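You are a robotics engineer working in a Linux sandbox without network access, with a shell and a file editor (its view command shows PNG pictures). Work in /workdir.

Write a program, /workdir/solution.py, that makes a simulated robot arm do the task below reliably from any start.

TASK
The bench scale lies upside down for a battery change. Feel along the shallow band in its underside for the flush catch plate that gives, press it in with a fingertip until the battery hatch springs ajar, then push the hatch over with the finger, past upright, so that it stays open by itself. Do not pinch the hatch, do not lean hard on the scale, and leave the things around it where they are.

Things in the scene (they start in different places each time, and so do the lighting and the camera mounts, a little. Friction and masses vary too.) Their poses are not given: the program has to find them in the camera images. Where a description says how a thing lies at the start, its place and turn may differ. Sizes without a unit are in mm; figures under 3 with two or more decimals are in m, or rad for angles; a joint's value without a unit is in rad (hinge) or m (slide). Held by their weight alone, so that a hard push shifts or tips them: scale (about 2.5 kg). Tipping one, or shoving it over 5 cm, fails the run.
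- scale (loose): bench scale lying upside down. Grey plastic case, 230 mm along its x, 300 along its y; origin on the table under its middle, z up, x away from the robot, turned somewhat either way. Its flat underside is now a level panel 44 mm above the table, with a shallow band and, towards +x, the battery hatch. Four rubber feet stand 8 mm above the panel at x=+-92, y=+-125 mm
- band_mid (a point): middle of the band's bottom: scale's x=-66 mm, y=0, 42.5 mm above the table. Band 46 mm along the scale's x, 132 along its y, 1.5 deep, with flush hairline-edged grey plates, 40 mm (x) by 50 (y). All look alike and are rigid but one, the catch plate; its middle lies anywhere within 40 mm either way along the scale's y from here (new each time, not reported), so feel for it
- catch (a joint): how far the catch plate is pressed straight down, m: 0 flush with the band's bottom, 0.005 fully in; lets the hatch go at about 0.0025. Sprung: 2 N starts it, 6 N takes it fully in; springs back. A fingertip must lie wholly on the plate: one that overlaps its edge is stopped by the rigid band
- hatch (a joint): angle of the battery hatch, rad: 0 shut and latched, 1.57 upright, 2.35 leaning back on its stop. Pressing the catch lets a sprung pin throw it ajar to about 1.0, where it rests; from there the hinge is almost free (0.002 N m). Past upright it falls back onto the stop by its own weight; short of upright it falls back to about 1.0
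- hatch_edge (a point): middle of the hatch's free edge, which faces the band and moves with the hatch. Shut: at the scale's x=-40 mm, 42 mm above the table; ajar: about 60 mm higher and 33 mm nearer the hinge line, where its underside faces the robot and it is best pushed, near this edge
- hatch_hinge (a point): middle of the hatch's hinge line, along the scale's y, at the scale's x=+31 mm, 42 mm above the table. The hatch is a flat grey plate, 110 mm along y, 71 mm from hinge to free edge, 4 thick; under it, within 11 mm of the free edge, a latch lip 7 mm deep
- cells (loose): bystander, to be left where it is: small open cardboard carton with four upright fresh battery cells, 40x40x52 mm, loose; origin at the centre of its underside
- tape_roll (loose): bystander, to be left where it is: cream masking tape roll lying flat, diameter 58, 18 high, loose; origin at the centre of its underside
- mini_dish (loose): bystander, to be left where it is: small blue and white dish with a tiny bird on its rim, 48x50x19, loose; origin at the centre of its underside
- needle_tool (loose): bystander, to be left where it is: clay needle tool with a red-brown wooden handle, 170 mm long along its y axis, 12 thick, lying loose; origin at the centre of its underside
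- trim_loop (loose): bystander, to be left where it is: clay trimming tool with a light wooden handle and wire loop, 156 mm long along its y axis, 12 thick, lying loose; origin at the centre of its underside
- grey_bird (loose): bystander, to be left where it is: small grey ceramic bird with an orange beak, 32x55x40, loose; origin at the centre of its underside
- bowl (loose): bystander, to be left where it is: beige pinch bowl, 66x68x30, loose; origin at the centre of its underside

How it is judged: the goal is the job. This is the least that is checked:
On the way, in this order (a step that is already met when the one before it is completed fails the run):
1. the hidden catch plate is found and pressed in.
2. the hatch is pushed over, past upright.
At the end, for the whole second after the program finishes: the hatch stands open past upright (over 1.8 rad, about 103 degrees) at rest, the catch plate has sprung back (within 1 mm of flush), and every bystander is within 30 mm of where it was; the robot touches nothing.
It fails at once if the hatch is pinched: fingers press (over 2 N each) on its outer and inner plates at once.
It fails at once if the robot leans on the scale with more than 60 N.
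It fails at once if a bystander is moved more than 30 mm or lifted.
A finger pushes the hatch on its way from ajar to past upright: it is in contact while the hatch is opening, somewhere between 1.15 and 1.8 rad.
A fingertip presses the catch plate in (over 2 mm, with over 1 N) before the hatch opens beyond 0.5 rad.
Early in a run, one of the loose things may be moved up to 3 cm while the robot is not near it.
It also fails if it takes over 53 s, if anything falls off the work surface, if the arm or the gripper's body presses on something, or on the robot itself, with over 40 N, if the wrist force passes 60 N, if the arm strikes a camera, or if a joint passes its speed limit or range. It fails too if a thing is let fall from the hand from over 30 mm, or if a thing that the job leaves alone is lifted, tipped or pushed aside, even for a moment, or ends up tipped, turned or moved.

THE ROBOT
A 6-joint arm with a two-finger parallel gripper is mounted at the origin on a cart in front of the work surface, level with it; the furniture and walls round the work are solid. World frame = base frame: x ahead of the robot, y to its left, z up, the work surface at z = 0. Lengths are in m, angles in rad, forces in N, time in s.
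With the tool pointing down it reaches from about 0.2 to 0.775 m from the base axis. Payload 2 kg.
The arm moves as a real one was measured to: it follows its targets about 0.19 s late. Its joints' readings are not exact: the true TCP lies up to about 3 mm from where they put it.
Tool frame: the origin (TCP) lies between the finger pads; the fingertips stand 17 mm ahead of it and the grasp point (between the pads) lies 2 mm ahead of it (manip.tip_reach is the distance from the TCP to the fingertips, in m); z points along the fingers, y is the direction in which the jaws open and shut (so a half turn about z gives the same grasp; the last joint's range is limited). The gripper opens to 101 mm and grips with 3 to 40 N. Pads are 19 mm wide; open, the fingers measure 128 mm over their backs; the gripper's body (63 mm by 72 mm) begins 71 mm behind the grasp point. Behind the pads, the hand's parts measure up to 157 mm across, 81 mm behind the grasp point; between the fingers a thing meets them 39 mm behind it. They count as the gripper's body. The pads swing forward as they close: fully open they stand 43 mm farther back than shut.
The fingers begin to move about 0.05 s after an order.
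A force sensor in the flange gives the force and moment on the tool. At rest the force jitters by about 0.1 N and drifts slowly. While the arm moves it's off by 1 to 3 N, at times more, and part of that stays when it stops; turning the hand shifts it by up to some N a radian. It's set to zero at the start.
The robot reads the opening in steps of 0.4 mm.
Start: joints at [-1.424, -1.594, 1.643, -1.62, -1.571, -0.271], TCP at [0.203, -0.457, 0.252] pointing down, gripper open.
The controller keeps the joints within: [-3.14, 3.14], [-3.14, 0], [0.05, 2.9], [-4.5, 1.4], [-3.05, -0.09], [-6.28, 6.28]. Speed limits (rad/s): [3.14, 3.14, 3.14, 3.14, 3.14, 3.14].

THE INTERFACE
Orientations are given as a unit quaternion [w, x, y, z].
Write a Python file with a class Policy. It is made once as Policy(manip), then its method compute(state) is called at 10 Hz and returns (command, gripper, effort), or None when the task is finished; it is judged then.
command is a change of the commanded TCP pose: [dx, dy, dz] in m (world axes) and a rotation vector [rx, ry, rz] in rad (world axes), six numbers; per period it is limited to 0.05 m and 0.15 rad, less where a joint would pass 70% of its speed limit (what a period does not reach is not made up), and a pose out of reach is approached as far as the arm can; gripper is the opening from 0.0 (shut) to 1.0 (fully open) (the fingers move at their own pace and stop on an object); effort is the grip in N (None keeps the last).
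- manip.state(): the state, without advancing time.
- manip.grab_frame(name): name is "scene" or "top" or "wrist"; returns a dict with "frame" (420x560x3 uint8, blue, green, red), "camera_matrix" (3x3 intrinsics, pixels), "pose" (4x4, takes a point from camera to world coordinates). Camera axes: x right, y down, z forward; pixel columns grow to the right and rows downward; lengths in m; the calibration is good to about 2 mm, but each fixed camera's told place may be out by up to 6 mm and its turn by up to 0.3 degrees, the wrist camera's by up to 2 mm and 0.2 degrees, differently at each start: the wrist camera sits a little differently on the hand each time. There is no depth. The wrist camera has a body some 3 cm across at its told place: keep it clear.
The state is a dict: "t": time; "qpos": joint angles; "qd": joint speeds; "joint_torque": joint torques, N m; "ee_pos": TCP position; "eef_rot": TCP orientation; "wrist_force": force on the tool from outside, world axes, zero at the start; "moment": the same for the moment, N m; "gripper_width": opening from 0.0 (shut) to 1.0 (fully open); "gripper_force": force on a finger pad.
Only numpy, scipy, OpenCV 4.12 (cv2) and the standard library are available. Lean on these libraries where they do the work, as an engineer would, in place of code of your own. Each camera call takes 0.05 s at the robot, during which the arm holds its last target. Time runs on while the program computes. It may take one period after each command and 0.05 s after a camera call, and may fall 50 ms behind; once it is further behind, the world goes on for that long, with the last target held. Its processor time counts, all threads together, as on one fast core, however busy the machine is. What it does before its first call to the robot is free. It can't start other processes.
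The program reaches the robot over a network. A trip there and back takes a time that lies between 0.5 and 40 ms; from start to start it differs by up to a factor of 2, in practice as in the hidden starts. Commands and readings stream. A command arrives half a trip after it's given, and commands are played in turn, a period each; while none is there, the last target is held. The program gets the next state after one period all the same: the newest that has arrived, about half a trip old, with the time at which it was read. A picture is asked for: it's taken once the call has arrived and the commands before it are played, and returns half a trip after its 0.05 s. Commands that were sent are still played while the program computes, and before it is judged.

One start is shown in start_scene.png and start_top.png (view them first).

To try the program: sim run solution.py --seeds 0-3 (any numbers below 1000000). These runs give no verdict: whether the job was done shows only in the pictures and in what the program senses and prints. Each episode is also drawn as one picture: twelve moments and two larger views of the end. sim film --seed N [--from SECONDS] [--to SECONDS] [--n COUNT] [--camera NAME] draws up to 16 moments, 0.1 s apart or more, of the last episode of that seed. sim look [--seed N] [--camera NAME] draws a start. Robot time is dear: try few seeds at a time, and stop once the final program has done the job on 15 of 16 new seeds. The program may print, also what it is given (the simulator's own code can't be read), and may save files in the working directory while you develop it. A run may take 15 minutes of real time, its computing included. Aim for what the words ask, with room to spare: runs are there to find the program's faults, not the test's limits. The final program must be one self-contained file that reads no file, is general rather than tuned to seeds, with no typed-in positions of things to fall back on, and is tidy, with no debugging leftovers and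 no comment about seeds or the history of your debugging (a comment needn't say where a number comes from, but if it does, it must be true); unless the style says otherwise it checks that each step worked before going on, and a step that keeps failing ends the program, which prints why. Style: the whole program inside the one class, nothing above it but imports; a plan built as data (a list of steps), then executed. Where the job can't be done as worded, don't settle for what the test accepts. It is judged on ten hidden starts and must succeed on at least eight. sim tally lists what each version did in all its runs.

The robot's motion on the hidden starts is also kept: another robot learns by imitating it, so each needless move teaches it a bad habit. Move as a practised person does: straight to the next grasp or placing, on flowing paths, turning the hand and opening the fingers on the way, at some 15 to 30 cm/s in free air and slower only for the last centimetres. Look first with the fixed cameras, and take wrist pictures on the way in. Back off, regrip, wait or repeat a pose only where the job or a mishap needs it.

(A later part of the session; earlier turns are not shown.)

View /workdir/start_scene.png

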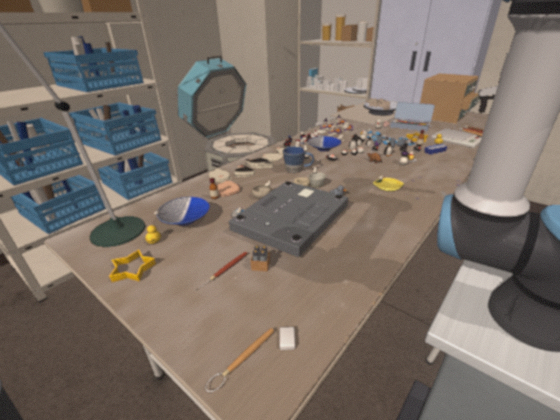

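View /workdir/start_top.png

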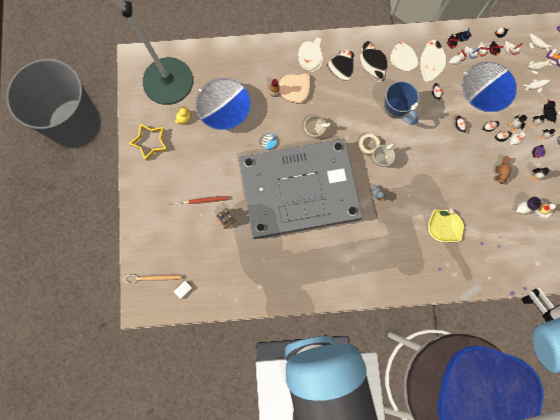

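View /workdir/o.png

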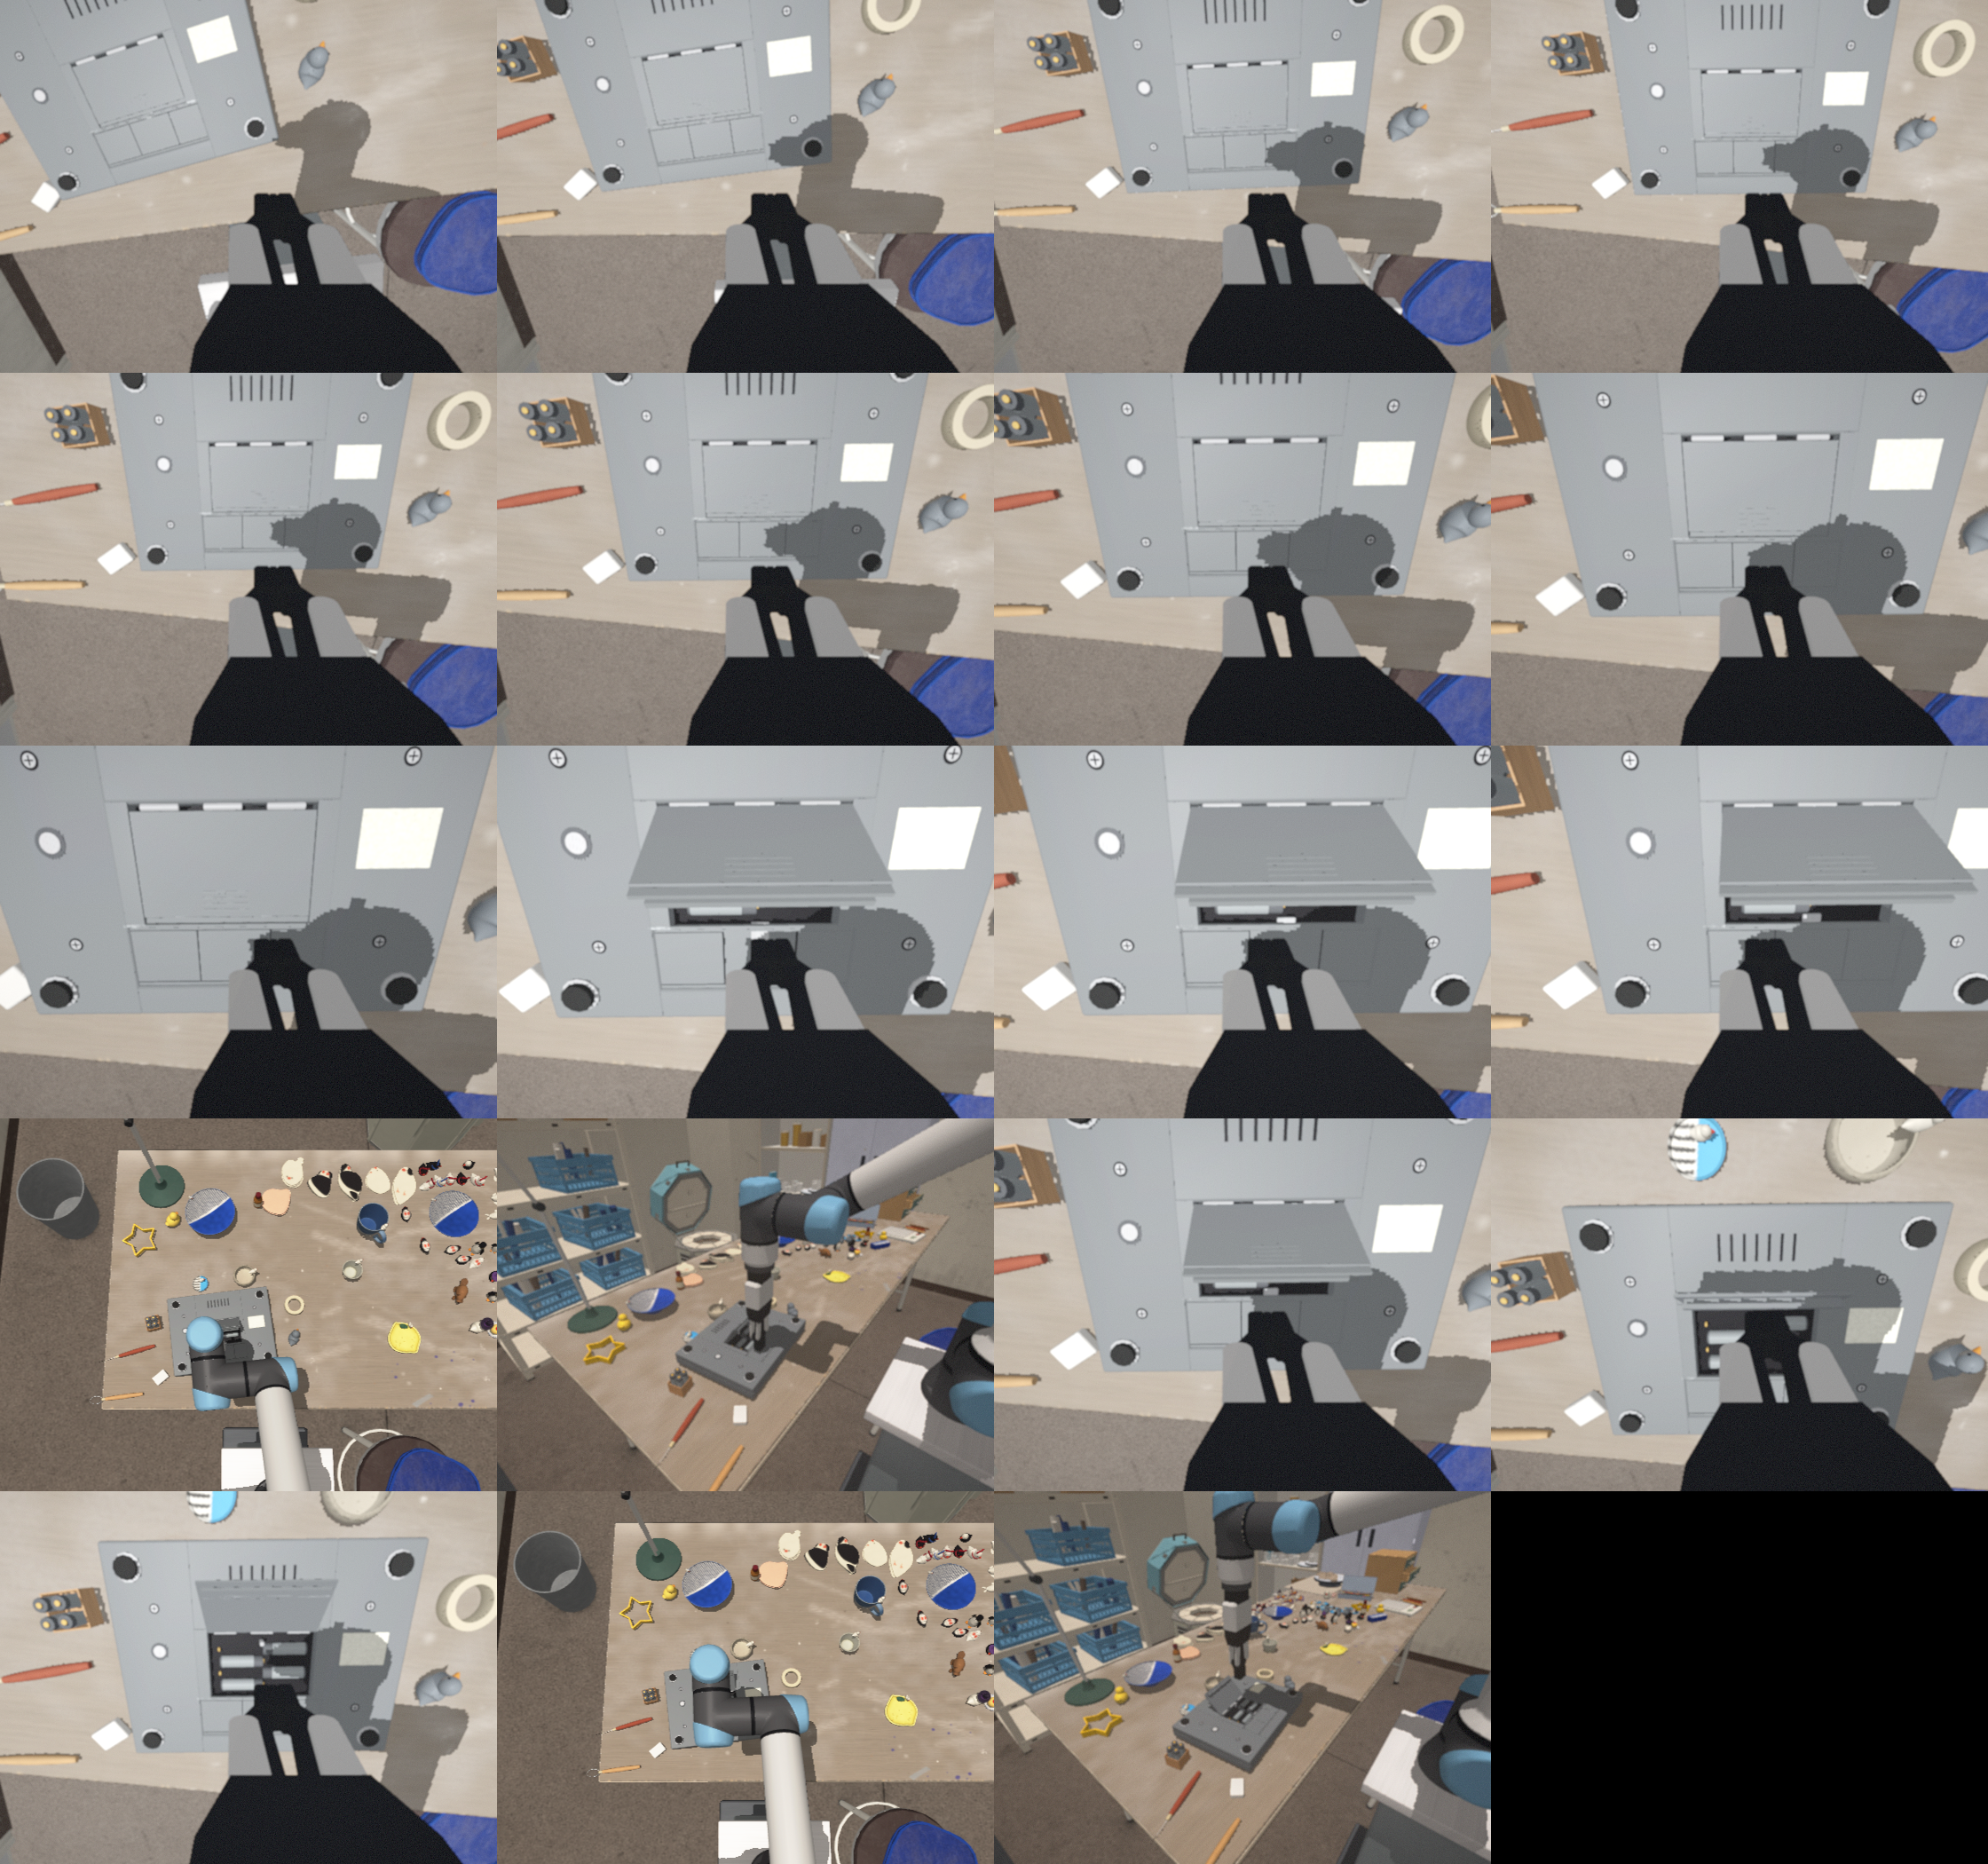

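```bash
cd /workdir; cat > v3.py <<'E'
import pickle,cv2,numpy as np
from scipy.signal import find_peaks
def rect(c,o,u,z,x0,x1,y0,y1,r):
    K,T=c['camera_matrix'],np.linalg.inv(c['pose'])
    S=np.array([[u.real,-u.imag,0,o.real],[u.imag,u.real,0,o.imag],[0,0,1,0],[0,0,0,1]])
    A=np.array([[0,-r,x1],[-r,0,y1],[0,0,z],[0,0,1]])
    return cv2.warpPerspective(c['frame'],K@T[:3]@S@A,(round((y1-y0)/r),round((x1-x0)/r)),flags=cv2.WARP_INVERSE_MAP|cv2.INTER_CUBIC)
rows=[]
for f in ('d/e_4876.pkl','d/e_5083.pkl'):
    log,fr,o,u=pickle.load(open(f,'rb'))
    rows.append(np.hstack([rect(fr[i][2],o,u,.0425,-.12,.05,-.15,.15,.0005) for i in (0,1,6)]))
    rows.append(np.hstack([rect(fr[i][2],o,u,.0425,-.12,.05,-.15,.15,.0005) for i in (8,11,16)]))
    for i in range(7):
        g=np.log(rect(fr[i][2],o,u,.0425,-.082,-.05,-.075,.075,.0005).mean(2).astype('f')+5)
        p=np.median(cv2.morphologyEx(g,cv2.MORPH_BLACKHAT,np.ones((1,11))),0)
        k=find_peaks(p,height=.015)[0]; print(i,[(75-j*.5,round(float(p[j]),3)) for j in k.tolist()])
cv2.imwrite('o.png',np.vstack(rows))
E
python3 v3.py
```

View /workdir/o.png

```text
0 [(69.5, 0.111), (22.5, 0.14), (-28.5, 0.155), (-66.0, 0.047)]
1 [(69.0, 0.113), (22.0, 0.144), (-29.0, 0.153), (-66.5, 0.049)]
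2 [(68.5, 0.112), (21.5, 0.151), (-29.5, 0.089), (-57.5, 0.015), (-66.5, 0.022)]
3 [(68.5, 0.101), (21.5, 0.147), (-29.5, 0.098), (-45.0, 0.015), (-54.5, 0.017), (-66.0, 0.019), (-67.0, 0.024)]
4 [(68.0, 0.109), (21.5, 0.153), (-29.5, 0.107), (-44.5, 0.016), (-47.5, 0.016), (-54.0, 0.015), (-67.0, 0.025)]
5 [(68.0, 0.122), (21.0, 0.175), (-10.5, 0.015), (-13.5, 0.016), (-29.5, 0.109), (-37.0, 0.016), (-47.0, 0.019), (-49.5, 0.016), (-58.0, 0.017), (-67.0, 0.03), (-74.0, 0.022)]
6 [(68.0, 0.138), (21.0, 0.258), (-2.5, 0.022), (-10.5, 0.019), (-14.5, 0.016), (-16.5, 0.019), (-29.5, 0.121), (-33.0, 0.022), (-37.5, 0.016), (-40.5, 0.017), (-43.0, 0.016), (-46.5, 0.016), (-49.0, 0.015), (-55.0, 0.016), (-57.5, 0.019), (-67.0, 0.033), (-72.0, 0.016), (-73.0, 0.016)]
0 [(64.0, 0.071), (18.0, 0.12), (-32.5, 0.114), (-71.0, 0.07)]
1 [(63.5, 0.073), (18.0, 0.125), (-33.0, 0.138), (-71.5, 0.086)]
2 [(63.0, 0.068), (17.5, 0.137), (-33.0, 0.175), (-72.0, 0.085)]
3 [(63.0, 0.066), (17.5, 0.176), (-33.0, 0.143), (-72.0, 0.085)]
4 [(63.0, 0.067), (17.5, 0.18), (-33.0, 0.144), (-72.0, 0.09)]
5 [(63.0, 0.072), (17.5, 0.213), (-33.0, 0.164), (-72.0, 0.098)]
6 [(63.0, 0.086), (17.5, 0.163), (-33.0, 0.192), (-72.0, 0.114)]
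```

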